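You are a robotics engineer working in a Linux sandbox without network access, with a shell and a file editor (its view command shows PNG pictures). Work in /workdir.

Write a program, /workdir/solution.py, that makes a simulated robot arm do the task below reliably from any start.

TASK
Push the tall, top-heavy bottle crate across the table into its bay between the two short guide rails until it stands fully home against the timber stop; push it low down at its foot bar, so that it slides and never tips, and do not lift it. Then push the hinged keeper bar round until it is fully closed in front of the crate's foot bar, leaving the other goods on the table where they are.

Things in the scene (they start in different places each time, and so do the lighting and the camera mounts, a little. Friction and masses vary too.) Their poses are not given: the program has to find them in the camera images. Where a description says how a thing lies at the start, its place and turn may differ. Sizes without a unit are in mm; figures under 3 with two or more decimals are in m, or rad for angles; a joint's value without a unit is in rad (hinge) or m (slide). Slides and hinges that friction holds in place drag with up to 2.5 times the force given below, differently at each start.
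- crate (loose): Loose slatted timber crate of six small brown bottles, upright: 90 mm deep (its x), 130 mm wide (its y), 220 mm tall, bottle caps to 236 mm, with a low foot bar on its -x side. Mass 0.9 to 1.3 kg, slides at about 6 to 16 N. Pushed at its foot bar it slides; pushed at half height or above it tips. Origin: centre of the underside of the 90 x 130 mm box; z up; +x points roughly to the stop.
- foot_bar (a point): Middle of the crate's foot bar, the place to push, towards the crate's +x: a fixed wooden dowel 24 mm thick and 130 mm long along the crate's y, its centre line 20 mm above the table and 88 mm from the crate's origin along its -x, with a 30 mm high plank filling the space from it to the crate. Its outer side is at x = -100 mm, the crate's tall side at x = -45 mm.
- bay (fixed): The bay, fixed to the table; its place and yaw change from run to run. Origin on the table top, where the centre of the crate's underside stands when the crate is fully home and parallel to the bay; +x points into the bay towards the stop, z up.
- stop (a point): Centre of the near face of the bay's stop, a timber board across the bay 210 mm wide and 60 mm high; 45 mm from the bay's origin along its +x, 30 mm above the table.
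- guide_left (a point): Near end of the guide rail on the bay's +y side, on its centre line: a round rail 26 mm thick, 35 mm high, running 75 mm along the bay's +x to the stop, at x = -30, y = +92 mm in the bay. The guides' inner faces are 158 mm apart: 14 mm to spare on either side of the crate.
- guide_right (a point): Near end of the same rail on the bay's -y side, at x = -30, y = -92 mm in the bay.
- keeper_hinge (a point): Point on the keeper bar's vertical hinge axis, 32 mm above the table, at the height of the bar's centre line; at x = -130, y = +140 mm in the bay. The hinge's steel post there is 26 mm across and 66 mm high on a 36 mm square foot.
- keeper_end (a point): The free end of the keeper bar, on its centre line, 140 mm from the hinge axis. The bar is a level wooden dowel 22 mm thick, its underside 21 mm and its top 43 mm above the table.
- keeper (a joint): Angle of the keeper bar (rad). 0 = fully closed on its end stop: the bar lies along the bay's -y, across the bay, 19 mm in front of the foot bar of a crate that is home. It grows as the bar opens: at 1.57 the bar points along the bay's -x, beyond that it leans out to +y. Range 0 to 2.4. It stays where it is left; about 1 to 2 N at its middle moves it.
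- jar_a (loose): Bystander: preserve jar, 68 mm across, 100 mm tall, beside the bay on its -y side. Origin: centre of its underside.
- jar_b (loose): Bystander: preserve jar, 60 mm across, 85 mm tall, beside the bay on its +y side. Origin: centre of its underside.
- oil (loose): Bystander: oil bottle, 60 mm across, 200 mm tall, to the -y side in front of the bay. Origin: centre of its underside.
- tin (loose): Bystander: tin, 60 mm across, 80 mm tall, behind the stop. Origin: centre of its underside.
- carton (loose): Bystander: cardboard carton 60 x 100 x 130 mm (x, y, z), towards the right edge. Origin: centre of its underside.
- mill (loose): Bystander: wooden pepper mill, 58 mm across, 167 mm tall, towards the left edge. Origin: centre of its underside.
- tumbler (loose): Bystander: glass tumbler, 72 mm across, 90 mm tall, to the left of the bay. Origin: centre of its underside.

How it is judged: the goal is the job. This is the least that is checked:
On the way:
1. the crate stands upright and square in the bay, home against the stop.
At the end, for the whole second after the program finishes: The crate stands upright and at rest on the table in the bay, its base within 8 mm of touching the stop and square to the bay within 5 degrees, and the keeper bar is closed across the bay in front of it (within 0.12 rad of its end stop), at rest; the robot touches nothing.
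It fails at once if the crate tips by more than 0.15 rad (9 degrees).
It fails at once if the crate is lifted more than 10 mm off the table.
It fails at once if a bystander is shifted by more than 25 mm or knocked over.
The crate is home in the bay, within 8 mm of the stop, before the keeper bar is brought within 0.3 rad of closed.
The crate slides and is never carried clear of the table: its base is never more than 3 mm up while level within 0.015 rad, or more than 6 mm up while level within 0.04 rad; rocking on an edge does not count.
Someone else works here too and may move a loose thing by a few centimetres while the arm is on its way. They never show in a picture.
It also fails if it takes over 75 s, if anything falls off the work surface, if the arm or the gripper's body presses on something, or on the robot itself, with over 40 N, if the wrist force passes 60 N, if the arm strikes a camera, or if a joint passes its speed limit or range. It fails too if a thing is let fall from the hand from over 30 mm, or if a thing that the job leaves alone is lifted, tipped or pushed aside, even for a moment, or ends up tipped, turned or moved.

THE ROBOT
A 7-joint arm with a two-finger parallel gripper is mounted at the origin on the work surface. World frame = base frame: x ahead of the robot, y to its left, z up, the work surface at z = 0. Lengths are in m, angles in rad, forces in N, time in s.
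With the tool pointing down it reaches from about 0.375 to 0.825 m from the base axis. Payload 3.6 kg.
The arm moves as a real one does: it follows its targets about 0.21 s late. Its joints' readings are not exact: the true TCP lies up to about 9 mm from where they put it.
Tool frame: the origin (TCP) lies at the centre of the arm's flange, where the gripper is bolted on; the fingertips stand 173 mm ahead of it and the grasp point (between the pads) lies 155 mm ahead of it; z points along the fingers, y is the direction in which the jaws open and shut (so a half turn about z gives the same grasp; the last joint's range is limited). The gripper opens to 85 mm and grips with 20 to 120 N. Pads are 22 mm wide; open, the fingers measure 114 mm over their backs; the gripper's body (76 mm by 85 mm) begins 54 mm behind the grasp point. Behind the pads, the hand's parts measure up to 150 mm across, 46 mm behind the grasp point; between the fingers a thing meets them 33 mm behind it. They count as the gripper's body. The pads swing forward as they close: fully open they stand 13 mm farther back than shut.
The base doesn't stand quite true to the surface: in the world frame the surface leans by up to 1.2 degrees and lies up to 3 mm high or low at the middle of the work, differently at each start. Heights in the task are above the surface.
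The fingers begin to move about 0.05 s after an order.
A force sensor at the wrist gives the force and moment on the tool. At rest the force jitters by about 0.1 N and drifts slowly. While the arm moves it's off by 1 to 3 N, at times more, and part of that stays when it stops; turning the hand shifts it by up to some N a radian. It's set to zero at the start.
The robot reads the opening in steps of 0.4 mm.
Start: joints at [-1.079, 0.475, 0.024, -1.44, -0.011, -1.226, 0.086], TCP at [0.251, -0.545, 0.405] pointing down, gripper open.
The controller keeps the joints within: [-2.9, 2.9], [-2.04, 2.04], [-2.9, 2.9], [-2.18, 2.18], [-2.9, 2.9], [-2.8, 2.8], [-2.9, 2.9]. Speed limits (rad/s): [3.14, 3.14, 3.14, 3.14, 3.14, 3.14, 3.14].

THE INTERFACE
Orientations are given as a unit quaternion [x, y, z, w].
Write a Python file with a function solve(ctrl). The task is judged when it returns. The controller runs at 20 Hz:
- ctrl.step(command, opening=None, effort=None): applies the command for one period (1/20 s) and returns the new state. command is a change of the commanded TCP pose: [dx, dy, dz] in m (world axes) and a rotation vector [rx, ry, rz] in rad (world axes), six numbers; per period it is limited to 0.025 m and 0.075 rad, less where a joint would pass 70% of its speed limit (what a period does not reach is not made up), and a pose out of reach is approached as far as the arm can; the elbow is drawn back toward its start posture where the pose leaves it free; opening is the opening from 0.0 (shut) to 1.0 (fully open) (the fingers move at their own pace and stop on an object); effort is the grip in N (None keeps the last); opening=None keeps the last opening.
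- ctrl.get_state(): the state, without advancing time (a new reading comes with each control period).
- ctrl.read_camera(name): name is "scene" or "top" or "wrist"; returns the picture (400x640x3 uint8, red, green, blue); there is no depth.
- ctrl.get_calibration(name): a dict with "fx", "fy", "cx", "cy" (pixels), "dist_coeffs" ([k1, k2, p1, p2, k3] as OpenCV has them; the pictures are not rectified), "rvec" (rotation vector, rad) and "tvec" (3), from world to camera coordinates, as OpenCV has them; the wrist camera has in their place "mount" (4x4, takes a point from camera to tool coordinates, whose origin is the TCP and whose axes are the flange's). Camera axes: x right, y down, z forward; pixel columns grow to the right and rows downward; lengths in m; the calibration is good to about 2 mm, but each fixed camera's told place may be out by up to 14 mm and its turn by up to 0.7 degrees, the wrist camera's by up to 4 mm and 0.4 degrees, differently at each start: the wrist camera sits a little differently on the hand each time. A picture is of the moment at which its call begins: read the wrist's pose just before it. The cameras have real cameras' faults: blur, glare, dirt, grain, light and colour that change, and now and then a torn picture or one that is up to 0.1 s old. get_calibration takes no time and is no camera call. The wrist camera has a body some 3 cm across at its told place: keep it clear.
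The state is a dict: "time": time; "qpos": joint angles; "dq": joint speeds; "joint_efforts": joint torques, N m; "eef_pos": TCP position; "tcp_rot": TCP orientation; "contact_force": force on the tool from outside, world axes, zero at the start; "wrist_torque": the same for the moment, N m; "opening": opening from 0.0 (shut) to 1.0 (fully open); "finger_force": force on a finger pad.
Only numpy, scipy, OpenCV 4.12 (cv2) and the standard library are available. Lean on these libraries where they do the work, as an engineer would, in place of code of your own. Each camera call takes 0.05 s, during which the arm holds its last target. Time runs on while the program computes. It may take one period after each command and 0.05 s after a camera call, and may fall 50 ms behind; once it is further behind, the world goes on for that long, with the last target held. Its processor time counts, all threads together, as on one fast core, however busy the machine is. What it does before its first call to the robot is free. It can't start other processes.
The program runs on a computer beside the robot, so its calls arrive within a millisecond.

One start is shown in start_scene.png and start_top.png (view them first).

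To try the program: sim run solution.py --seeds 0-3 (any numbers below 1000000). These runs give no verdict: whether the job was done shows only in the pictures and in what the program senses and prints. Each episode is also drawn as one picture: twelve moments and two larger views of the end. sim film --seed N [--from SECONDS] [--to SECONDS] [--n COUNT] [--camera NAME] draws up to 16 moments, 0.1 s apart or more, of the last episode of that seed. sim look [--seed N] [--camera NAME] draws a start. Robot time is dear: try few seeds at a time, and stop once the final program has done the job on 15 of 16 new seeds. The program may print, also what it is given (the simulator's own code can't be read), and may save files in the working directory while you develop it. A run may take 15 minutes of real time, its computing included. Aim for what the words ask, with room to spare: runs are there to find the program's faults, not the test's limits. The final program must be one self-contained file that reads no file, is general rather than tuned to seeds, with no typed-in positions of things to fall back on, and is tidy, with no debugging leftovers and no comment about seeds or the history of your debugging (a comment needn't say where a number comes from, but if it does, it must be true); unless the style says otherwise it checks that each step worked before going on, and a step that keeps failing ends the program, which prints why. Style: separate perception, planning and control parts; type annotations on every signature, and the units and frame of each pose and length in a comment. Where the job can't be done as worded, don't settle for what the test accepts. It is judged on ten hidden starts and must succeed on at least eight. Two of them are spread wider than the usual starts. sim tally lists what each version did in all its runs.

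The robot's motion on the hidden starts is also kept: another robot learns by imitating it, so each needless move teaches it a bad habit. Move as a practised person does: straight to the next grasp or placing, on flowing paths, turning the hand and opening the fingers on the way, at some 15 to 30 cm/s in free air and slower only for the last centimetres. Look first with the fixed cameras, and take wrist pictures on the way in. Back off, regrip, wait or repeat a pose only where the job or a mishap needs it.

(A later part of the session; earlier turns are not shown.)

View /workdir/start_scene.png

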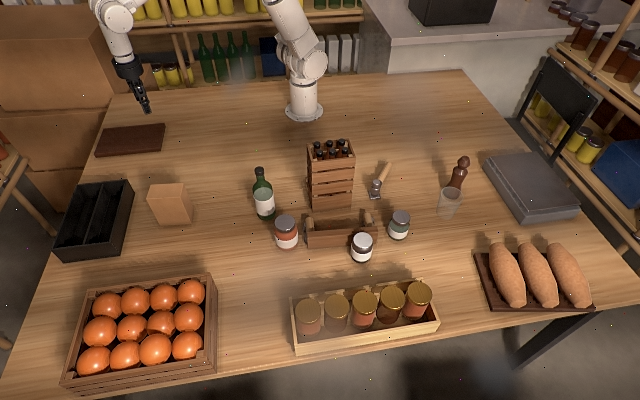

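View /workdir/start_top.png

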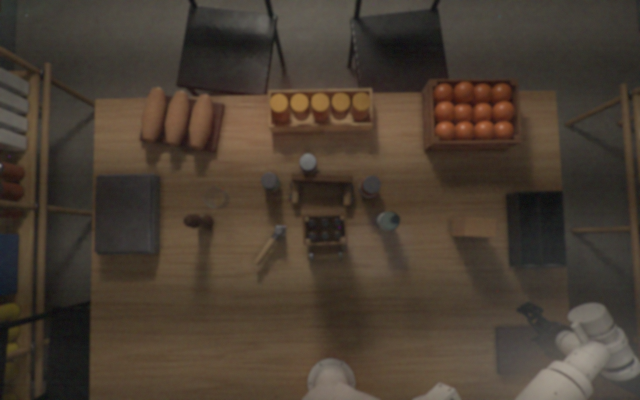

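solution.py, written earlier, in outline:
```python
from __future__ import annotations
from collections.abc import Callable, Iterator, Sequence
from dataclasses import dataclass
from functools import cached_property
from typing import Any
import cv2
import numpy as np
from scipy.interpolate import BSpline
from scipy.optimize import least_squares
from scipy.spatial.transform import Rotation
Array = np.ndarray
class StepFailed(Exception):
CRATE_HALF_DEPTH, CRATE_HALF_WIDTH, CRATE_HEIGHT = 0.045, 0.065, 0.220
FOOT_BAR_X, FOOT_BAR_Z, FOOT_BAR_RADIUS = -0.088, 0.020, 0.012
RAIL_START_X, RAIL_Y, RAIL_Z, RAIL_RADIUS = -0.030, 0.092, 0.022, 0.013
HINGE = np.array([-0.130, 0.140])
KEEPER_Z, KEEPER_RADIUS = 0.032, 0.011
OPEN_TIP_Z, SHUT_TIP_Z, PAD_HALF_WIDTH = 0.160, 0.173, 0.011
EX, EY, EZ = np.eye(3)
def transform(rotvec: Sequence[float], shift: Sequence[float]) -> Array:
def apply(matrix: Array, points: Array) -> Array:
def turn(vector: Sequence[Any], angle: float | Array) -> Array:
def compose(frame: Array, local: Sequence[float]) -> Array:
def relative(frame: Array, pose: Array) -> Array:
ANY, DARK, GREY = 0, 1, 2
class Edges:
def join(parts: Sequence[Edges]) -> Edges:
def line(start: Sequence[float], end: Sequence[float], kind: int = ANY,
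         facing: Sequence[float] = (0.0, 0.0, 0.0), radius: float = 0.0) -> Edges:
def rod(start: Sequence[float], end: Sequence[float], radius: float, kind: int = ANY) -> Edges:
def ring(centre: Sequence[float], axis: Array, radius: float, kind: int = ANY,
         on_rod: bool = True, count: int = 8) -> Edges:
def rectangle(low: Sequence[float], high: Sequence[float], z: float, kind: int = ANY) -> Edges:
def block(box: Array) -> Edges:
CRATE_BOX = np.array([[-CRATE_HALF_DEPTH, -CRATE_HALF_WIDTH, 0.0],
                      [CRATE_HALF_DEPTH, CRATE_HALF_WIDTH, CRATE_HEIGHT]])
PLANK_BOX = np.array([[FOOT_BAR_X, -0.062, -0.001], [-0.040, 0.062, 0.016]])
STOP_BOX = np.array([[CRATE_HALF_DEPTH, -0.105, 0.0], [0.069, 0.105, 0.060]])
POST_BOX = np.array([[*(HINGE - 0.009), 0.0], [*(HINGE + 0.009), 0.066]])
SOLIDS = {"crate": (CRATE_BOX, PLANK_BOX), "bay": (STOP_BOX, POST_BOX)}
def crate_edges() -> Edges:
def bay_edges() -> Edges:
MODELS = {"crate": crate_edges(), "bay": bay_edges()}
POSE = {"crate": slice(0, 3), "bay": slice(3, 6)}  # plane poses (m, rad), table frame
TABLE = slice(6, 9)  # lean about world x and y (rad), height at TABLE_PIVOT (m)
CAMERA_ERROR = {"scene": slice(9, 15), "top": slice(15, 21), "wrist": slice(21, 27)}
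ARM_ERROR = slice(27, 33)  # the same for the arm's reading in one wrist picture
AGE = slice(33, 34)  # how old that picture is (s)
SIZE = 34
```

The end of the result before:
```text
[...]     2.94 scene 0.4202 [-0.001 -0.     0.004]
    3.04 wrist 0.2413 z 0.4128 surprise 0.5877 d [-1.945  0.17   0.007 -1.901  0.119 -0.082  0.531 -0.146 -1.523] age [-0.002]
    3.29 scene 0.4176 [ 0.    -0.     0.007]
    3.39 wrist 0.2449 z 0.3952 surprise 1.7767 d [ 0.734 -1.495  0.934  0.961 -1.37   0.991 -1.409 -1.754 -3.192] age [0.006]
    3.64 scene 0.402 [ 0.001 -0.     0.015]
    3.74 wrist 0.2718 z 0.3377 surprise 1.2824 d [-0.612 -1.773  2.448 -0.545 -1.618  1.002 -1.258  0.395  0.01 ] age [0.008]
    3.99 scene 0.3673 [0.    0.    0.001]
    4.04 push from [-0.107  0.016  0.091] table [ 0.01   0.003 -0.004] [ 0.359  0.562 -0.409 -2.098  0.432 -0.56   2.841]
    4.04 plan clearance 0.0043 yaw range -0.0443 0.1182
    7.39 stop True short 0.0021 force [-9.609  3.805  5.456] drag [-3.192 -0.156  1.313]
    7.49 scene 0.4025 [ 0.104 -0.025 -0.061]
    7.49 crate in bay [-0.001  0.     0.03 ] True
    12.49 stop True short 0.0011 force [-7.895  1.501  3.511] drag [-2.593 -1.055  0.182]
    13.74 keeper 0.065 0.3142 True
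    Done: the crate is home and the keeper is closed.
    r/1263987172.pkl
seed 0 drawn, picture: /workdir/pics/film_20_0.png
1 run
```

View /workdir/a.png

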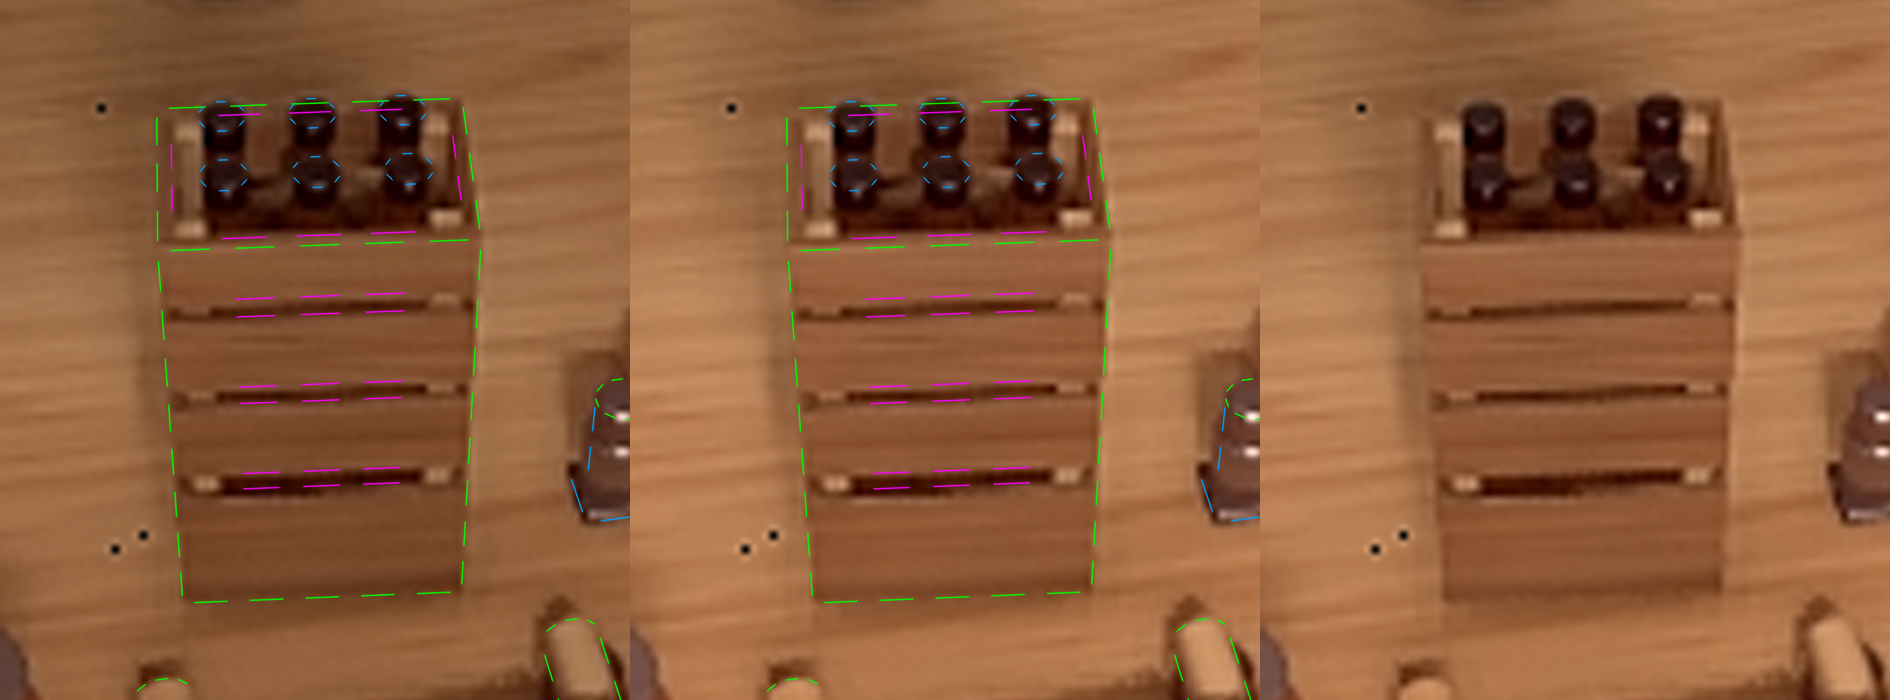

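```bash
cd /workdir; cat > tr.py <<'E'
import pickle,sys,numpy as np
from solution import relative,turn
L=pickle.load(open(sys.argv[1],'rb'));a,b=map(float,sys.argv[2:4]);k=int(sys.argv[4]) if len(sys.argv)>4 else 1
bay=L['v'][3:6]
for s in L['st'][::k]:
    if a<=s['time']<=b:
        f=lambda p:np.r_[relative(bay,np.array([p[0],p[1],p[3]+np.pi])),p[2]]*1000
        F=s['contact_force']
        print('%.2f'%s['time'],f(s['target']).round(1),f(s['pose']).round(1),'F',np.r_[turn(F,-bay[2]),F[2]].round(1),'Mz %.2f'%s['wrist_torque'][2],(s['short']*1000).round(1),'%.2f'%s['opening'],s['qpos'][[2,3,6]].round(2))
E
python3 tr.py r/1263987172.pkl 2.5 8.5; python3 tr.py r/1263987172.pkl 8.5 14 2
```

View /workdir/pics/film_20_0.png

```text
2.54 [-254.1  -79.9  681.1  413.8] [-258.2 -135.2  845.6  415.7] F [ 4.3 -5.4  0.4] Mz 0.02 [ 2.3  1.5 -1.8 19.1] 1.00 [-0.02 -1.96  2.21]
2.59 [-253.4  -68.7  639.8  412.3] [-256.9 -121.8  806.   415.4] F [ 5.  -5.4  0.2] Mz 0.02 [ 2.4  2.  -1.8 19.2] 1.00 [-0.   -1.97  2.28]
2.64 [-252.8  -57.7  597.9  410.1] [-255.5 -108.1  769.3  414.8] F [ 6.4 -5.2 -0.2] Mz 0.03 [ 2.5  2.3 -1.7 18.4] 1.00 [ 0.01 -1.97  2.36]
2.69 [-252.1  -47.   555.2  407.3] [-254.5  -94.2  734.2  414. ] F [ 5.5 -5.6 -0.1] Mz 0.01 [ 2.4  2.3 -1.6 17.2] 1.00 [ 0.02 -1.98  2.43]
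2.74 [-251.5  -36.8  511.8  403.4] [-253.7  -82.2  696.2  412.8] F [ 6.3 -4.6 -1. ] Mz 0.03 [ 2.3  2.2 -1.5 16.2] 1.00 [ 0.03 -1.98  2.5 ]
2.84 [-250.9  -27.2  467.7  398.3] [-252.9  -60.7  616.5  409.7] F [ 6.1 -5.2  0. ] Mz 0.03 [ 2.3  2.3 -1.4 15.3] 1.00 [ 0.04 -1.99  2.63]
2.94 [-249.9  -11.4  380.5  383.3] [-252.7  -44.8  551.8  406.3] F [ 6.7 -4.8 -0.1] Mz 0.05 [ 2.6  3.  -1.7 11.8] 1.00 [ 0.05 -2.    2.74]
2.99 [-249.3   -1.2  301.7  362.7] [-252.4  -38.5  528.3  404.2] F [ 5.8 -6.2  0.3] Mz 0.04 [ 2.9  3.5 -2.   8.3] 1.00 [ 0.05 -2.    2.78]
3.04 [-249.1    2.   267.4  350.9] [-252.1  -33.5  505.8  400.7] F [ 6.3 -6.3  1.5] Mz 0.04 [ 3.1  4.  -2.2  5.2] 1.00 [ 0.01 -2.    2.81]
3.09 [-249.8    4.   236.8  337.9] [-252.5  -29.4  481.2  395.2] F [ 5.9 -5.3  0.7] Mz 0.04 [ 3.4  4.5 -2.3  1.8] 1.00 [-0.04 -2.    2.84]
3.19 [-250.2    5.3  209.8  324.7] [-252.7  -22.2  431.8  381.1] F [ 5.9 -7.4 -0.2] Mz 0.04 [ 3.9  5.8 -2.9 -6.2] 1.00 [-0.18 -1.99  2.87]
3.29 [-250.6    6.3  165.8  297.9] [-252.3  -16.9  391.3  367.5] F [ 6.  -7.2 -0.7] Mz 0.05 [  4.6   7.9  -6.  -22.2] 1.00 [-0.31 -1.99  2.88]
3.34 [-251.     6.3  133.7  270.6] [-251.8  -14.9  372.1  360.7] F [ 5.1 -8.3  0.3] Mz 0.04 [  5.1   9.7  -8.9 -36.6] 1.00 [-0.35 -1.99  2.88]
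3.39 [-251.2    6.3  122.7  258.1] [-250.   -12.6  349.6  351.3] F [ 5.3 -8.   2.1] Mz 0.04 [  5.3  11.2 -11.1 -48.4] 1.00 [-0.4  -1.99  2.88]
3.44 [-250.9    5.7  114.4  244.9] [-248.8  -10.3  323.7  337.7] F [ 5.9 -7.8  2.1] Mz 0.04 [  5.3  12.3 -12.7 -58.1] 1.00 [-0.43 -2.    2.88]
3.54 [-250.7    5.3  107.8  233.1] [-248.4   -5.8  269.2  304.8] F [ 6.4 -7.8 -3. ] Mz 0.05 [  5.2  13.1 -13.8 -66.4] 1.00 [-0.46 -2.03  2.88]
3.64 [-250.2    5.2   98.1  212.2] [-248.7   -3.6  226.8  278.6] F [ 4.8 -8.4 -2.3] Mz 0.06 [  5.1  14.  -16.9 -76.8] 1.00 [-0.47 -2.05  2.88]
3.69 [-249.     5.1   92.6  194.7] [-248.9   -2.9  211.1  267.9] F [ 5.4 -8.5  1. ] Mz 0.05 [  5.1  14.7 -19.5 -85.7] 1.00 [-0.47 -2.06  2.88]
3.74 [-248.1    5.1   91.   187.6] [-248.8   -2.5  195.6  255.4] F [ 5.1 -9.2  0.4] Mz 0.04 [  5.1  15.4 -21.2 -92.7] 1.00 [-0.47 -2.07  2.88]
3.79 [-247.1    4.3   91.   181.4] [-248.3   -1.5  181.5  241.4] F [ 5.7 -9.  -0.1] Mz 0.05 [  5.   15.9 -22.2 -98.3] 1.00 [-0.46 -2.08  2.87]
3.89 [-245.8    3.9   90.9  176.2] [-247.5   -0.6  157.6  216.7] F [ 5.8 -8.3 -1.8] Mz 0.05 [   5.    16.4  -23.7 -103.1] 1.00 [-0.43 -2.09  2.85]
3.99 [-241.6    3.9   90.8  168.2] [-246.7   -0.5  141.5  200.8] F [ 4.8 -8.  -0.1] Mz 0.06 [   5.    16.9  -25.6 -107.8] 1.00 [-0.42 -2.1   2.85]
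4.04 [-239.9    3.9   91.   167.1] [-246.    -0.5  136.2  194.8] F [ 5.1 -8.5  0.7] Mz 0.06 [   5.1   17.3  -26.9 -111.7] 1.00 [-0.41 -2.1   2.84]
4.09 [-237.4    3.9   91.2  167. ] [-244.9   -0.4  130.9  188.6] F [ 5.8 -8.8 -0. ] Mz 0.06 [   5.1   17.3  -26.9 -111.7] 1.00 [-0.4  -2.1   2.84]
4.14 [-234.9    4.    91.3  167. ] [-244.1   -0.5  125.7  182.9] F [ 5.8 -9.5 -0.7] Mz 0.07 [   5.1   17.3  -26.9 -111.7] 1.00 [-0.39 -2.1   2.84]
4.19 [-232.4    4.3   91.3  167. ] [-243.6   -0.8  120.8  178.1] F [ 4.3 -9.4 -0.4] Mz 0.07 [   5.1   17.3  -26.9 -111.7] 1.00 [-0.39 -2.1   2.83]
4.24 [-229.9    4.5   91.3  167. ] [-241.9   -0.8  117.2  174.8] F [ 5.3 -9.2 -0.1] Mz 0.07 [   5.1   17.3  -26.9 -111.7] 1.00 [-0.39 -2.09  2.83]
4.29 [-227.4    4.7   91.3  167. ] [-239.5   -0.7  114.9  172.7] F [ 5.1 -8.7 -0.4] Mz 0.06 [   5.1   17.3  -26.9 -111.7] 1.00 [-0.38 -2.09  2.83]
4.34 [-224.9    5.    91.3  167. ] [-236.9   -0.5  113.4  171.3] F [ 4.8 -9.1 -0.8] Mz 0.05 [   5.1   17.3  -26.9 -111.7] 1.00 [-0.38 -2.08  2.83]
4.39 [-222.5    5.2   91.3  167. ] [-234.1   -0.4  112.5  170.4] F [ 4.8 -8.6 -0.5] Mz 0.06 [   5.1   17.3  -26.9 -111.7] 1.00 [-0.38 -2.08  2.83]
4.44 [-220.     5.4   91.3  167. ] [-231.4   -0.2  112.1  169.8] F [ 5.4 -8.8 -0.3] Mz 0.05 [   5.1   17.3  -26.9 -111.7] 1.00 [-0.38 -2.07  2.83]
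4.49 [-217.9    5.9   89.3  167. ] [-228.9    0.1  112.1  169.4] F [ 5.3 -8.5 -0.2] Mz 0.06 [   5.1   17.3  -26.9 -111.7] 1.00 [-0.38 -2.06  2.83]
4.54 [-217.5    7.4   79.5  167. ] [-226.5    0.5  111.6  169.1] F [ 5.5 -8.5 -0.2] Mz 0.06 [   5.1   17.3  -26.9 -111.7] 1.00 [-0.38 -2.06  2.83]
4.59 [-217.1    8.9   69.8  167. ] [-224.2    1.2  110.3  168.7] F [ 5.7 -8.6 -0.5] Mz 0.06 [   5.1   17.3  -26.9 -111.7] 1.00 [-0.38 -2.05  2.83]
4.64 [-216.5   11.2   55.1  167. ] [-222.5    1.8  106.1  168.5] F [ 5.6 -8.7 -0.3] Mz 0.07 [   5.1   17.3  -26.9 -111.7] 1.00 [-0.39 -2.05  2.84]
4.69 [-215.9   13.6   39.6  167. ] [-221.1    2.2   98.7  168.4] F [ 5.  -9.3  0. ] Mz 0.07 [   5.1   17.3  -26.9 -111.7] 1.00 [-0.39 -2.04  2.84]
4.74 [-215.   16.   24.  167.] [-220.1    2.6   89.2  168.4] F [ 3.8 -9.7  0.7] Mz 0.08 [   5.1   17.3  -26.9 -111.7] 1.00 [-0.4  -2.04  2.84]
4.79 [-214.    18.3    8.5  167. ] [-219.5    3.1   78.1  168.3] F [ 1.4 -9.1  2.8] Mz 0.22 [   5.1   17.3  -26.9 -111.7] 1.00 [-0.41 -2.03  2.84]
4.84 [-212.9   20.6   -7.   167.1] [-218.4    4.2   63.1  168.4] F [ 2.4 -9.4  2.4] Mz 0.20 [   5.1   17.3  -26.9 -111.7] 1.00 [-0.42 -2.02  2.85]
4.89 [-211.2   22.6  -22.1  167.1] [-217.2    6.    48.9  168.4] F [  3.8 -10.5   1.4] Mz 0.13 [   5.1   17.3  -26.9 -111.7] 1.00 [-0.44 -2.02  2.85]
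4.94 [-209.    24.3  -36.1  167.1] [-216.     8.7   35.7  168.4] F [ 4.1 -9.8  1.1] Mz 0.07 [   5.1   17.3  -26.9 -111.7] 1.00 [-0.45 -2.01  2.86]
4.99 [-205.7   24.5  -43.8  167.1] [-215.    11.2   18.8  168.4] F [  3.7 -10.4   1.2] Mz 0.04 [   5.1   17.3  -26.9 -111.7] 1.00 [-0.47 -2.    2.87]
5.04 [-202.5   22.6  -38.9  167. ] [-213.6   13.7    6.5  168.3] F [  2.7 -11.3   0.9] Mz -0.04 [   5.1   17.3  -26.9 -111.7] 1.00 [-0.48 -1.99  2.87]
5.09 [-200.1   20.1  -28.9  167. ] [-211.9   16.2   -0.8  168.2] F [  1.9 -11.2   1. ] Mz -0.07 [   5.1   17.3  -26.9 -111.7] 1.00 [-0.49 -1.98  2.87]
5.14 [-197.9   17.6  -17.7  167. ] [-209.7   18.6   -3.8  168.2] F [ 1.3 -8.6  0.8] Mz -0.07 [   5.1   17.3  -26.9 -111.7] 1.00 [-0.5  -1.98  2.87]
5.19 [-195.9   15.1   -5.9  166.9] [-207.1   18.1   -3.5  168.2] F [  2.  -10.6   0.1] Mz 0.08 [   5.1   17.3  -26.9 -111.7] 1.00 [-0.51 -1.97  2.86]
5.24 [-194.    12.5    6.1  166.9] [-204.8   17.5    2.1  168.2] F [ 2.8 -9.   0.1] Mz 0.08 [   5.1   17.3  -26.9 -111.7] 1.00 [-0.51 -1.96  2.85]
5.29 [-192.1   10.    18.3  166.9] [-202.5   16.2    8.4  168.2] F [ 3.2 -8.3 -1.1] Mz 0.17 [   5.1   17.3  -26.9 -111.7] 1.00 [-0.51 -1.96  2.85]
5.34 [-190.1    7.5   30.5  166.8] [-200.2   14.1   13.4  168.2] F [ 3.  -7.5 -1.5] Mz 0.16 [   5.1   17.3  -26.9 -111.7] 1.00 [-0.51 -1.95  2.84]
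5.39 [-188.1    5.    42.7  166.8] [-197.9   11.1   20.6  168.6] F [ 3.  -7.9 -1.6] Mz 0.16 [   5.1   17.3  -26.9 -111.7] 1.00 [-0.51 -1.95  2.82]
5.44 [-186.1    2.6   54.9  166.8] [-195.7    8.1   29.6  168.8] F [ 3.5 -8.7 -0.6] Mz 0.15 [   5.1   17.3  -26.9 -111.7] 1.00 [-0.51 -1.94  2.81]
5.49 [-184.     0.2   66.9  166.7] [-193.7    5.5   40.1  168.7] F [ 3.4 -8.6 -0.7] Mz 0.15 [   5.1   17.3  -26.9 -111.7] 1.00 [-0.51 -1.94  2.8 ]
5.54 [-181.7   -2.1   78.6  166.7] [-191.6    3.    51.2  168.7] F [ 3.3 -7.9 -0.3] Mz 0.15 [   5.1   17.3  -26.9 -111.7] 1.00 [-0.5  -1.94  2.79]
5.59 [-179.4   -4.4   90.   166.6] [-189.5    0.5   62.7  168.6] F [ 2.6 -7.7 -0.1] Mz 0.16 [   5.1   17.3  -26.9 -111.7] 1.00 [-0.5  -1.93  2.77]
5.64 [-176.7   -6.5  100.6  166.6] [-187.4   -1.9   74.2  168.5] F [ 2.7 -8.  -0.3] Mz 0.16 [   5.1   17.3  -26.9 -111.7] 1.00 [-0.5  -1.93  2.76]
5.69 [-173.8   -8.5  109.8  166.6] [-185.2   -4.3   85.7  168.5] F [ 3.4 -7.8  0.7] Mz 0.17 [   5.1   17.3  -26.9 -111.7] 1.00 [-0.49 -1.92  2.75]
5.74 [-170.3  -10.   116.1  166.5] [-182.9   -6.6   96.8  168.4] F [ 3.5 -8.   1. ] Mz 0.16 [   5.1   17.3  -26.9 -111.7] 1.00 [-0.49 -1.92  2.74]
5.79 [-166.4  -10.8  118.2  166.5] [-180.3   -8.8  107.1  168.4] F [ 3.1 -8.2  0.9] Mz 0.18 [   5.1   17.3  -26.9 -111.7] 1.00 [-0.48 -1.91  2.73]
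5.84 [-162.5  -10.9  115.7  166.5] [-177.5  -10.8  115.8  168.3] F [ 3.2 -8.1  0.3] Mz 0.19 [   5.1   17.3  -26.9 -111.7] 1.00 [-0.48 -1.91  2.72]
5.89 [-158.8  -10.2  108.9  166.5] [-174.3  -12.4  122.2  168.3] F [ 3.  -8.7  1.1] Mz 0.19 [   5.1   17.3  -26.9 -111.7] 1.00 [-0.48 -1.9   2.72]
5.94 [-155.4   -9.1   99.8  166.5] [-170.9  -13.5  125.6  168.2] F [ 3.4 -8.2  0.8] Mz 0.19 [   5.1   17.3  -26.9 -111.7] 1.00 [-0.47 -1.89  2.71]
5.99 [-152.3   -7.8   89.2  166.5] [-167.4  -14.1  127.   168.2] F [ 3.2 -7.7  0.8] Mz 0.19 [   5.1   17.3  -26.9 -111.7] 1.00 [-0.47 -1.89  2.72]
6.04 [-149.3   -6.4   77.9  166.5] [-163.9  -14.2  123.6  168.2] F [ 3.1 -8.9  0.8] Mz 0.11 [   5.1   17.3  -26.9 -111.7] 1.00 [-0.47 -1.88  2.72]
6.09 [-146.4   -4.9   66.1  166.5] [-160.5  -13.9  118.5  168.1] F [ 3.  -8.4  0.3] Mz 0.12 [   5.1   17.3  -26.9 -111.7] 1.00 [-0.47 -1.87  2.73]
6.14 [-143.6   -3.4   54.3  166.5] [-157.3  -13.   111.2  168.1] F [ 2.1 -9.4  2.4] Mz 0.08 [   5.1   17.3  -26.9 -111.7] 1.00 [-0.47 -1.86  2.74]
6.19 [-140.6   -2.    42.6  166.5] [-154.1  -11.8  103.3  167.9] F [ 2.5 -9.6  2.9] Mz 0.07 [   5.1   17.3  -26.9 -111.7] 1.00 [-0.47 -1.85  2.75]
6.24 [-137.6   -0.7   31.3  166.5] [-151.   -10.7   95.2  167.8] F [ 1.8 -9.2  2.8] Mz 0.14 [   5.1   17.3  -26.9 -111.7] 1.00 [-0.47 -1.84  2.76]
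6.29 [-134.3    0.3   21.   166.4] [-148.    -9.5   84.9  167.8] F [ 1.8 -9.5  2.7] Mz 0.13 [   5.1   17.3  -26.9 -111.7] 1.00 [-0.47 -1.83  2.77]
6.34 [-130.8    1.    12.2  166.4] [-144.9   -8.3   73.6  167.8] F [ 2.1 -9.2  2.1] Mz 0.13 [   5.1   17.3  -26.9 -111.7] 1.00 [-0.48 -1.82  2.78]
6.39 [-127.     1.2    6.   166.4] [-141.8   -7.2   62.6  167.8] F [ 2.3 -9.3  1.6] Mz 0.11 [   5.1   17.3  -26.9 -111.7] 1.00 [-0.48 -1.81  2.79]
6.44 [-123.3    1.1    2.5  166.4] [-138.6   -6.1   52.7  167.8] F [ 1.8 -9.1  1.3] Mz 0.11 [   5.1   17.3  -26.9 -111.7] 1.00 [-0.49 -1.8   2.8 ]
6.49 [-120.5    0.8    0.9  166.4] [-135.3   -5.2   44.1  167.8] F [ 1.6 -9.1  1.1] Mz 0.12 [   5.1   17.3  -26.9 -111.7] 1.00 [-0.49 -1.79  2.81]
6.54 [-118.4    0.6    0.4  166.4] [-131.8   -4.6   37.1  167.8] F [ 2.  -9.6  1.4] Mz 0.12 [   5.1   17.3  -26.9 -111.7] 1.00 [-0.5  -1.78  2.82]
6.59 [-117.4    0.5    0.2  166.4] [-128.6   -4.2   31.8  167.8] F [ 2.5 -9.1  0.7] Mz 0.11 [   5.1   17.3  -26.9 -111.7] 1.00 [-0.5  -1.77  2.82]
6.64 [-116.8    0.4    0.1  166.4] [-125.8   -3.9   28.   167.8] F [ 3.1 -9.4  0.7] Mz 0.08 [   5.1   17.3  -26.9 -111.7] 1.00 [-0.5  -1.76  2.83]
6.69 [-116.2    0.3    0.1  166.4] [-123.5   -3.6   25.6  167.8] F [ 3.5 -9.   0.7] Mz 0.06 [   5.1   17.3  -26.9 -111.7] 1.00 [-0.5  -1.76  2.83]
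6.74 [-115.6    0.3    0.1  166.3] [-121.9   -3.3   23.8  167.8] F [ 2.7 -9.3  0.5] Mz 0.06 [   5.1   17.3  -26.9 -111.7] 1.00 [-0.5  -1.75  2.83]
6.79 [-115.     0.2    0.1  166.3] [-120.5   -3.1   22.8  167.8] F [ 2.5 -9.3  0.1] Mz 0.08 [   5.1   17.3  -26.9 -111.7] 1.00 [-0.51 -1.75  2.83]
6.84 [-114.4    0.2    0.1  166.3] [-119.4   -3.1   22.8  167.8] F [ 2.7 -9.2 -0.1] Mz 0.07 [   5.1   17.3  -26.9 -111.7] 1.00 [-0.51 -1.74  2.83]
6.89 [-113.8    0.1    0.   166.3] [-118.5   -3.2   22.8  167.8] F [ 2.6 -8.9 -0. ] Mz 0.11 [   5.1   17.3  -26.9 -111.7] 1.00 [-0.51 -1.74  2.83]
6.94 [-113.2    0.1    0.   166.3] [-117.7   -3.3   22.3  167.8] F [ 2.6 -8.6 -0.5] Mz 0.12 [   5.1   17.3  -26.9 -111.7] 1.00 [-0.51 -1.74  2.83]
6.99 [-112.6    0.1    0.1  166.3] [-116.9   -3.4   21.8  167.8] F [ 2.8 -8.6 -0.8] Mz 0.13 [   5.1   17.3  -26.9 -111.7] 1.00 [-0.51 -1.74  2.83]
7.04 [-112.     0.1    0.1  166.3] [-116.2   -3.6   21.4  167.8] F [ 2.8 -8.7 -1. ] Mz 0.15 [   5.1   17.3  -26.9 -111.7] 1.00 [-0.51 -1.73  2.83]
7.09 [-111.4    0.     0.1  166.3] [-115.5   -3.7   20.9  167.8] F [ 2.6 -8.4 -1.1] Mz 0.14 [   5.1   17.3  -26.9 -111.7] 1.00 [-0.51 -1.73  2.83]
7.14 [-110.8    0.     0.1  166.3] [-114.9   -3.9   20.5  167.8] F [ 2.7 -8.4 -1. ] Mz 0.14 [   5.1   17.3  -26.9 -111.7] 1.00 [-0.51 -1.73  2.83]
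7.19 [-110.2    0.     0.1  166.3] [-114.2   -4.    20.1  167.8] F [ 2.9 -8.4 -1.3] Mz 0.14 [   5.1   17.3  -26.9 -111.7] 1.00 [-0.51 -1.73  2.83]
7.24 [-109.6    0.     0.1  166.3] [-113.8   -4.1   19.8  167.7] F [ 1.  -7.9 -0. ] Mz 0.14 [   5.1   17.3  -26.9 -111.7] 1.00 [-0.51 -1.73  2.83]
7.29 [-109.     0.     0.1  166.3] [-113.6   -4.1   19.5  167.7] F [-1.4 -7.3  1.7] Mz 0.15 [   5.1   17.3  -26.9 -111.7] 1.00 [-0.51 -1.73  2.84]
7.34 [-108.4    0.     0.1  166.3] [-113.3   -4.1   19.   167.7] F [-2.9 -7.1  3.5] Mz 0.09 [   5.1   17.3  -26.9 -111.7] 1.00 [-0.51 -1.73  2.84]
7.39 [-107.8    0.     0.1  166.3] [-113.    -4.1   18.4  167.7] F [-4.9 -6.6  5.4] Mz 0.08 [   5.1   17.3  -26.9 -111.7] 1.00 [-0.51 -1.72  2.84]
7.44 [-114.8   -3.8   18.4  168.6] [-112.7   -4.    15.8  167.7] F [-6.1 -5.9  6.3] Mz 0.08 [   5.1   17.3  -26.9 -111.7] 1.00 [-0.51 -1.72  2.84]
7.54 [-116.    -3.7   18.6  168.7] [-112.7   -4.2   18.4  167.7] F [-5.6 -3.6  6.9] Mz -0.28 [   5.1   17.3  -26.9 -111.7] 1.00 [-0.51 -1.72  2.84]
7.59 [-120.8   -3.1   20.5  169.9] [-113.1   -4.9   22.6  167.7] F [-1.5 -5.7  4.6] Mz -0.18 [   5.1   17.3  -26.9 -111.7] 1.00 [-0.51 -1.72  2.83]
7.64 [-124.    -2.3   23.3  171.5] [-113.9   -5.6   26.6  167.8] F [ 3.5 -7.4 -0.1] Mz 0.01 [   5.1   17.3  -26.9 -111.7] 1.00 [-0.51 -1.73  2.83]
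7.69 [-127.7   -0.8   28.2  174.3] [-115.2   -6.8   30.   168.4] F [ 5.  -8.8 -0.2] Mz 0.07 [   5.1   17.3  -26.9 -111.7] 1.00 [-0.51 -1.73  2.82]
7.74 [-131.8    1.4   35.4  178.3] [-117.6   -8.3   31.4  169.6] F [ 5.2 -8.8 -0.3] Mz 0.06 [   5.1   17.3  -26.9 -111.7] 1.00 [-0.51 -1.74  2.82]
7.79 [-136.     4.5   45.2  183.3] [-121.1   -9.4   32.4  171.4] F [ 5.1 -8.7 -0.3] Mz 0.07 [   5.1   17.3  -26.9 -111.7] 1.00 [-0.51 -1.75  2.81]
7.84 [-140.4    8.3   57.7  189.3] [-124.6  -10.3   33.7  174.1] F [ 5.5 -8.9 -0.5] Mz 0.07 [   5.1   17.3  -26.9 -111.7] 1.00 [-0.51 -1.76  2.81]
7.89 [-144.9   13.    73.1  196.2] [-128.5   -9.    40.1  177.8] F [ 5.3 -9.4  0.1] Mz 0.07 [   5.1   17.3  -26.9 -111.7] 1.00 [-0.52 -1.77  2.81]
7.94 [-149.7   18.6   91.2  203.6] [-132.4   -5.2   50.9  182.2] F [ 4.9 -9.   0.1] Mz 0.07 [   5.1   17.3  -26.9 -111.7] 1.00 [-0.52 -1.78  2.81]
7.99 [-154.4   24.5  110.4  210.6] [-136.8   -1.    63.7  187.5] F [  4.2 -10.1  -0.5] Mz 0.07 [   5.1   17.3  -26.9 -111.7] 1.00 [-0.53 -1.78  2.81]
8.04 [-159.    30.7  130.7  217.3] [-141.3    3.9   78.6  193.5] F [ 5.  -9.  -0.6] Mz 0.06 [   5.4   17.6  -27.6 -114.5] 1.00 [-0.53 -1.79  2.81]
8.09 [-163.7   37.3  152.2  223.3] [-145.7    9.2   95.4  199.8] F [ 4.9 -8.6  0.3] Mz 0.07 [   5.6   17.9  -28.1 -117.2] 0.94 [-0.54 -1.8   2.81]
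8.14 [-168.6   44.2  174.7  228.7] [-150.2   14.8  112.9  206.3] F [ 4.6 -9.5  0. ] Mz 0.06 [   5.8   18.1  -28.4 -119.6] 0.86 [-0.54 -1.81  2.81]
8.19 [-173.7   51.4  198.1  233.3] [-154.6   20.8  130.8  212.4] F [ 5.1 -8.2  0.3] Mz 0.08 [   5.9   18.3  -28.7 -121.5] 0.78 [-0.55 -1.81  2.81]
8.24 [-178.9   58.9  222.3  237.1] [-159.2   27.2  149.4  218.2] F [ 5.6 -8.7  0.5] Mz 0.05 [   6.    18.4  -28.7 -123.1] 0.69 [-0.55 -1.82  2.81]
8.29 [-184.2   66.6  246.9  240.3] [-163.9   34.   169.   223.5] F [ 6.3 -8.6 -0.2] Mz 0.05 [   6.1   18.5  -28.7 -124.5] 0.60 [-0.56 -1.83  2.81]
8.34 [-189.4   74.4  271.8  242.8] [-168.8   41.3  189.7  228.2] F [ 5.4 -9.4  1.2] Mz 0.06 [   6.2   18.6  -28.7 -125.9] 0.51 [-0.56 -1.83  2.81]
8.39 [-194.6   82.5  296.8  244.9] [-173.8   48.9  211.5  232.4] F [ 5.6 -8.7  1. ] Mz 0.06 [   6.3   18.6  -28.7 -127.2] 0.42 [-0.56 -1.84  2.82]
8.44 [-199.7   90.8  321.8  246.4] [-179.    56.9  234.4  236. ] F [ 5.1 -9.1  0.2] Mz 0.06 [   6.4   18.6  -28.6 -128.5] 0.33 [-0.57 -1.85  2.82]
8.49 [-204.5   99.2  346.5  247.6] [-184.2   65.4  258.4  239.2] F [ 5.3 -7.9  0.8] Mz 0.06 [   6.5   18.5  -28.6 -129.8] 0.24 [-0.57 -1.85  2.82]
8.59 [-213.4  116.8  394.9  249. ] [-194.8   83.5  308.4  243.9] F [ 5.8 -6.2 -1. ] Mz 0.05 [   6.6   18.   -28.5 -132.5] 0.05 [-0.57 -1.86  2.82]
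8.69 [-220.5  135.5  440.4  249.5] [-204.7   99.1  352.8  247.3] F [ 5.2 -8.  -0. ] Mz 0.05 [   6.7   17.7  -28.5 -134.2] 0.00 [-0.57 -1.87  2.82]
8.79 [-224.   155.7  479.4  249.6] [-212.7  115.8  396.1  249.3] F [ 6.5 -7.2 -0. ] Mz 0.06 [   6.7   17.6  -28.6 -134.9] 0.00 [-0.57 -1.88  2.83]
8.89 [-222.5  176.9  507.1  249.5] [-220.1  133.3  436.3  249.6] F [ 5.7 -8.2 -1.1] Mz 0.05 [   6.7   17.7  -28.6 -134.8] 0.00 [-0.56 -1.88  2.83]
8.99 [-216.2  197.6  522.   248.5] [-223.   152.5  471.2  251.4] F [ 5.5 -7.8  1.2] Mz 0.04 [   6.6   17.9  -28.9 -133.9] 0.00 [-0.56 -1.86  2.84]
9.09 [-206.4  217.   526.2  245.2] [-221.1  173.   499.1  251.4] F [ 5.2 -7.7  0.8] Mz 0.04 [   6.4   18.3  -29.3 -132.9] 0.00 [-0.56 -1.83  2.85]
9.19 [-197.4  232.3  526.3  234.6] [-215.8  194.   516.4  249.3] F [ 6.2 -7.3  0.2] Mz 0.04 [   6.2   18.5  -29.4 -132.3] 0.00 [-0.56 -1.79  2.85]
9.29 [-194.5  237.1  526.3  217.8] [-208.4  212.2  524.7  243.7] F [ 6.4 -5.7 -0.2] Mz 0.04 [   6.5   18.9  -29.  -132.1] 0.00 [-0.57 -1.75  2.86]
9.39 [-194.2  237.7  526.3  203.1] [-202.1  223.9  526.9  233.2] F [ 5.6 -6.8  0.7] Mz 0.04 [   7.5   20.   -28.4 -132.3] 0.00 [-0.56 -1.73  2.86]
9.49 [-195.6  235.3  526.3  192. ] [-199.4  231.9  529.6  219.5] F [ 5.5 -5.8  0.3] Mz 0.04 [   8.5   20.8  -28.5 -132.9] 0.00 [-0.55 -1.71  2.86]
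9.59 [-199.2  229.2  526.2  188. ] [-197.5  234.5  529.5  206.2] F [ 6.7 -6.4 -0. ] Mz 0.04 [   9.    21.   -28.9 -133.5] 0.00 [-0.54 -1.71  2.85]
9.69 [-199.7  226.3  535.7  187.9] [-196.2  233.8  528.9  197.4] F [ 6.6 -6.3 -0.3] Mz 0.04 [   9.1   21.1  -29.2 -133.8] 0.00 [-0.53 -1.72  2.84]
9.79 [-199.   223.1  554.6  187.9] [-196.9  230.2  530.6  192.1] F [ 5.6 -6.3 -0.2] Mz 0.04 [   9.1   21.1  -29.2 -133.8] 0.00 [-0.53 -1.73  2.83]
9.89 [-201.4  220.   551.6  187.9] [-197.1  226.6  539.1  189.4] F [ 5.6 -6.5  0.1] Mz 0.02 [   9.1   21.1  -29.2 -133.8] 0.00 [-0.52 -1.73  2.81]
9.99 [-204.7  216.9  541.1  187.9] [-198.   222.8  544.4  187.3] F [ 5.6 -6.1 -0.3] Mz 0.04 [   9.1   21.1  -29.2 -133.8] 0.00 [-0.52 -1.74  2.8 ]
10.09 [-207.9  213.7  530.5  187.9] [-200.3  219.4  541.8  185.3] F [ 6.3 -6.2 -0.1] Mz 0.04 [   9.1   21.1  -29.2 -133.8] 0.00 [-0.52 -1.75  2.8 ]
10.19 [-211.   210.4  519.9  187.9] [-203.3  216.7  535.9  185.1] F [ 5.9 -5.8 -0. ] Mz 0.04 [   9.1   21.1  -29.2 -133.8] 0.00 [-0.52 -1.76  2.8 ]
10.29 [-215.9  204.2  501.5  187.8] [-206.3  213.4  527.1  185.8] F [ 6.3 -6.7  0.1] Mz 0.05 [   9.1   21.1  -29.2 -133.8] 0.00 [-0.52 -1.77  2.8 ]
10.39 [-222.8  193.8  472.4  187.8] [-210.1  208.8  513.2  186.4] F [ 6.1 -5.9 -0.3] Mz 0.04 [   9.1   21.1  -29.2 -133.8] 0.00 [-0.53 -1.79  2.8 ]
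10.49 [-229.2  180.8  438.6  187.7] [-215.1  202.   495.3  186.8] F [ 8.6 -5.3 -1.2] Mz 0.07 [   9.1   21.1  -29.2 -133.8] 0.00 [-0.54 -1.81  2.8 ]
10.59 [-233.8  167.1  404.8  187.6] [-221.1  192.   467.7  187. ] F [ 8.4 -5.5  0. ] Mz 0.07 [   9.1   21.1  -29.2 -133.8] 0.00 [-0.55 -1.83  2.81]
10.69 [-236.5  152.8  371.   187.4] [-226.9  180.6  437.8  187.1] F [ 8.9 -5.4  0.9] Mz 0.08 [   9.1   21.1  -29.2 -133.8] -0.00 [-0.56 -1.86  2.81]
10.79 [-237.3  138.3  337.2  187.3] [-231.1  167.3  404.   187. ] F [ 6.5 -6.7  0.5] Mz 0.07 [   9.1   21.1  -29.2 -133.8] -0.00 [-0.56 -1.89  2.81]
10.89 [-236.   123.9  303.4  187.2] [-233.5  153.1  369.6  186.9] F [ 7.9 -5.7  0. ] Mz 0.07 [   9.1   21.1  -29.2 -133.8] -0.00 [-0.57 -1.91  2.8 ]
10.99 [-232.9  109.8  269.6  187. ] [-234.   138.6  335.3  186.7] F [ 6.9 -5.6 -0.3] Mz 0.07 [   9.1   21.1  -29.2 -133.8] -0.00 [-0.58 -1.92  2.8 ]
11.09 [-227.9   96.2  235.8  186.9] [-232.7  124.2  301.1  186.5] F [ 7.  -6.2 -0.2] Mz 0.10 [   9.1   21.1  -29.2 -133.8] -0.00 [-0.58 -1.93  2.8 ]
11.19 [-221.1   83.4  202.   186.7] [-229.6  110.2  267.   186.4] F [ 5.1 -5.  -1. ] Mz 0.09 [   9.1   21.1  -29.2 -133.8] -0.00 [-0.59 -1.94  2.79]
11.29 [-212.6   71.6  168.2  186.6] [-224.8   96.7  232.5  187. ] F [ 5.3 -6.  -0.5] Mz 0.08 [   9.1   21.1  -29.2 -133.8] -0.00 [-0.59 -1.94  2.79]
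11.39 [-202.7   61.1  134.4  186.4] [-220.    83.3  197.   187.2] F [ 4.7 -6.1 -0.2] Mz 0.09 [   9.1   21.1  -29.2 -133.8] -0.00 [-0.6  -1.94  2.79]
11.49 [-191.4   52.   100.6  186.3] [-211.8   71.8  163.9  187.1] F [ 4.3 -5.8 -1.6] Mz 0.08 [   9.1   21.1  -29.2 -133.8] -0.00 [-0.6  -1.93  2.79]
11.59 [-179.9   45.    69.2  186.1] [-201.3   61.7  130.2  186.8] F [ 4.  -6.2  0.5] Mz 0.07 [   9.1   21.1  -29.2 -133.8] -0.00 [-0.61 -1.91  2.79]
11.69 [-170.2   40.6   44.5  186. ] [-190.    53.1   97.8  186.2] F [ 4.2 -7.8  1.1] Mz 0.08 [   9.1   21.1  -29.2 -133.8] -0.00 [-0.62 -1.88  2.8 ]
11.79 [-163.1   38.    26.7  186. ] [-179.3   46.5   68.9  185.7] F [ 3.7 -7.5  0.3] Mz 0.09 [   9.1   21.1  -29.2 -133.8] -0.00 [-0.62 -1.86  2.81]
11.89 [-158.7   36.6   16.   185.9] [-170.3   41.9   45.5  185.4] F [ 4.3 -8.2 -0.4] Mz 0.08 [   9.1   21.1  -29.2 -133.8] -0.00 [-0.63 -1.83  2.82]
11.99 [-157.2   36.2   12.4  185.9] [-163.5   39.    28.6  185.2] F [ 3.9 -7.7 -0.2] Mz 0.09 [   9.1   21.1  -29.2 -133.8] -0.00 [-0.64 -1.82  2.83]
12.09 [-156.1   35.9    9.9  185.9] [-159.2   37.4   18.3  185.1] F [ 3.9 -7.6 -0.1] Mz 0.07 [   9.1   21.1  -29.2 -133.8] -0.00 [-0.64 -1.8   2.83]
12.19 [-155.1   35.7    7.3  185.9] [-156.7   36.7   12.3  185.2] F [ 3.6 -8.  -0.3] Mz 0.08 [   9.1   21.1  -29.2 -133.8] -0.00 [-0.64 -1.8   2.83]
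12.29 [-154.    35.5    4.8  185.9] [-155.    36.2    8.4  185.2] F [ 3.2 -7.6 -0.4] Mz 0.08 [   9.1   21.1  -29.2 -133.8] -0.00 [-0.64 -1.79  2.83]
12.39 [-152.9   35.2    2.3  185.9] [-153.7   35.9    5.3  185.2] F [ 2.9 -7.7 -0.3] Mz 0.07 [   9.1   21.1  -29.2 -133.8] -0.00 [-0.65 -1.79  2.84]
12.49 [-151.9   35.     0.   185.9] [-153.1   35.8    2.7  185.1] F [-1.5 -6.3  3.6] Mz 0.10 [   9.1   21.1  -29.2 -133.8] -0.00 [-0.65 -1.79  2.84]
12.59 [-156.2   35.8    2.7  186. ] [-152.8   35.7    0.6  185. ] F [-3.3 -5.5  5.8] Mz 0.10 [   9.1   21.1  -29.2 -133.8] -0.00 [-0.65 -1.79  2.84]
12.69 [-161.4   35.8    2.7  189.2] [-152.9   35.7   -0.5  185.2] F [-3.4 -6.5  2.4] Mz 0.10 [   9.1   21.1  -29.2 -133.8] -0.00 [-0.65 -1.79  2.84]
12.79 [-166.9   35.8    2.7  198.9] [-154.    35.2   -1.4  185.6] F [ 4.9 -8.8 -0.8] Mz 0.07 [   9.1   21.1  -29.2 -133.8] -0.00 [-0.65 -1.79  2.84]
12.89 [-171.1   35.8    2.7  214.6] [-158.    33.5   -5.5  190.6] F [ 4.7 -9.6 -0.8] Mz 0.07 [   9.1   21.1  -29.2 -133.8] 0.00 [-0.66 -1.8   2.84]
12.99 [-173.4   35.8    2.7  231.3] [-163.    31.9   -9.   201.4] F [  4.9 -10.2  -0.5] Mz 0.07 [   9.1   21.1  -29.2 -133.8] 0.00 [-0.69 -1.81  2.84]
13.09 [-174.4   35.8    2.7  244.9] [-167.3   32.9   -6.5  215.6] F [ 5.4 -9.2 -0.2] Mz 0.06 [   9.1   21.1  -29.2 -133.8] 0.00 [-0.71 -1.81  2.85]
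13.19 [-174.8   35.8    2.7  255.4] [-172.    35.8   -0.7  229.3] F [ 4.8 -9.4  0.3] Mz 0.07 [   8.8   21.3  -29.2 -132.6] 0.00 [-0.74 -1.81  2.85]
13.29 [-174.9   35.8    2.7  262.5] [-173.5   37.3    2.9  241.9] F [ 5.2 -9.8 -0.5] Mz 0.08 [   8.6   20.9  -28.9 -132.9] 0.00 [-0.77 -1.8   2.86]
13.39 [-175.    35.8    2.7  265.9] [-173.8   36.9    2.7  252.2] F [ 5.2 -9.3  0.1] Mz 0.06 [   8.4   20.8  -28.5 -133.1] 0.00 [-0.79 -1.79  2.86]
13.49 [-175.    35.8    2.7  265.9] [-174.    36.3    2.   259.3] F [ 4.3 -9.2  0.1] Mz 0.06 [   8.3   20.8  -28.1 -132.9] 0.00 [-0.81 -1.78  2.86]
13.59 [-175.    35.8    2.7  265.9] [-174.1   35.8    1.3  263.1] F [ 5.1 -9.4 -0.2] Mz 0.07 [   8.1   20.8  -27.6 -132.6] 0.00 [-0.82 -1.78  2.86]
```

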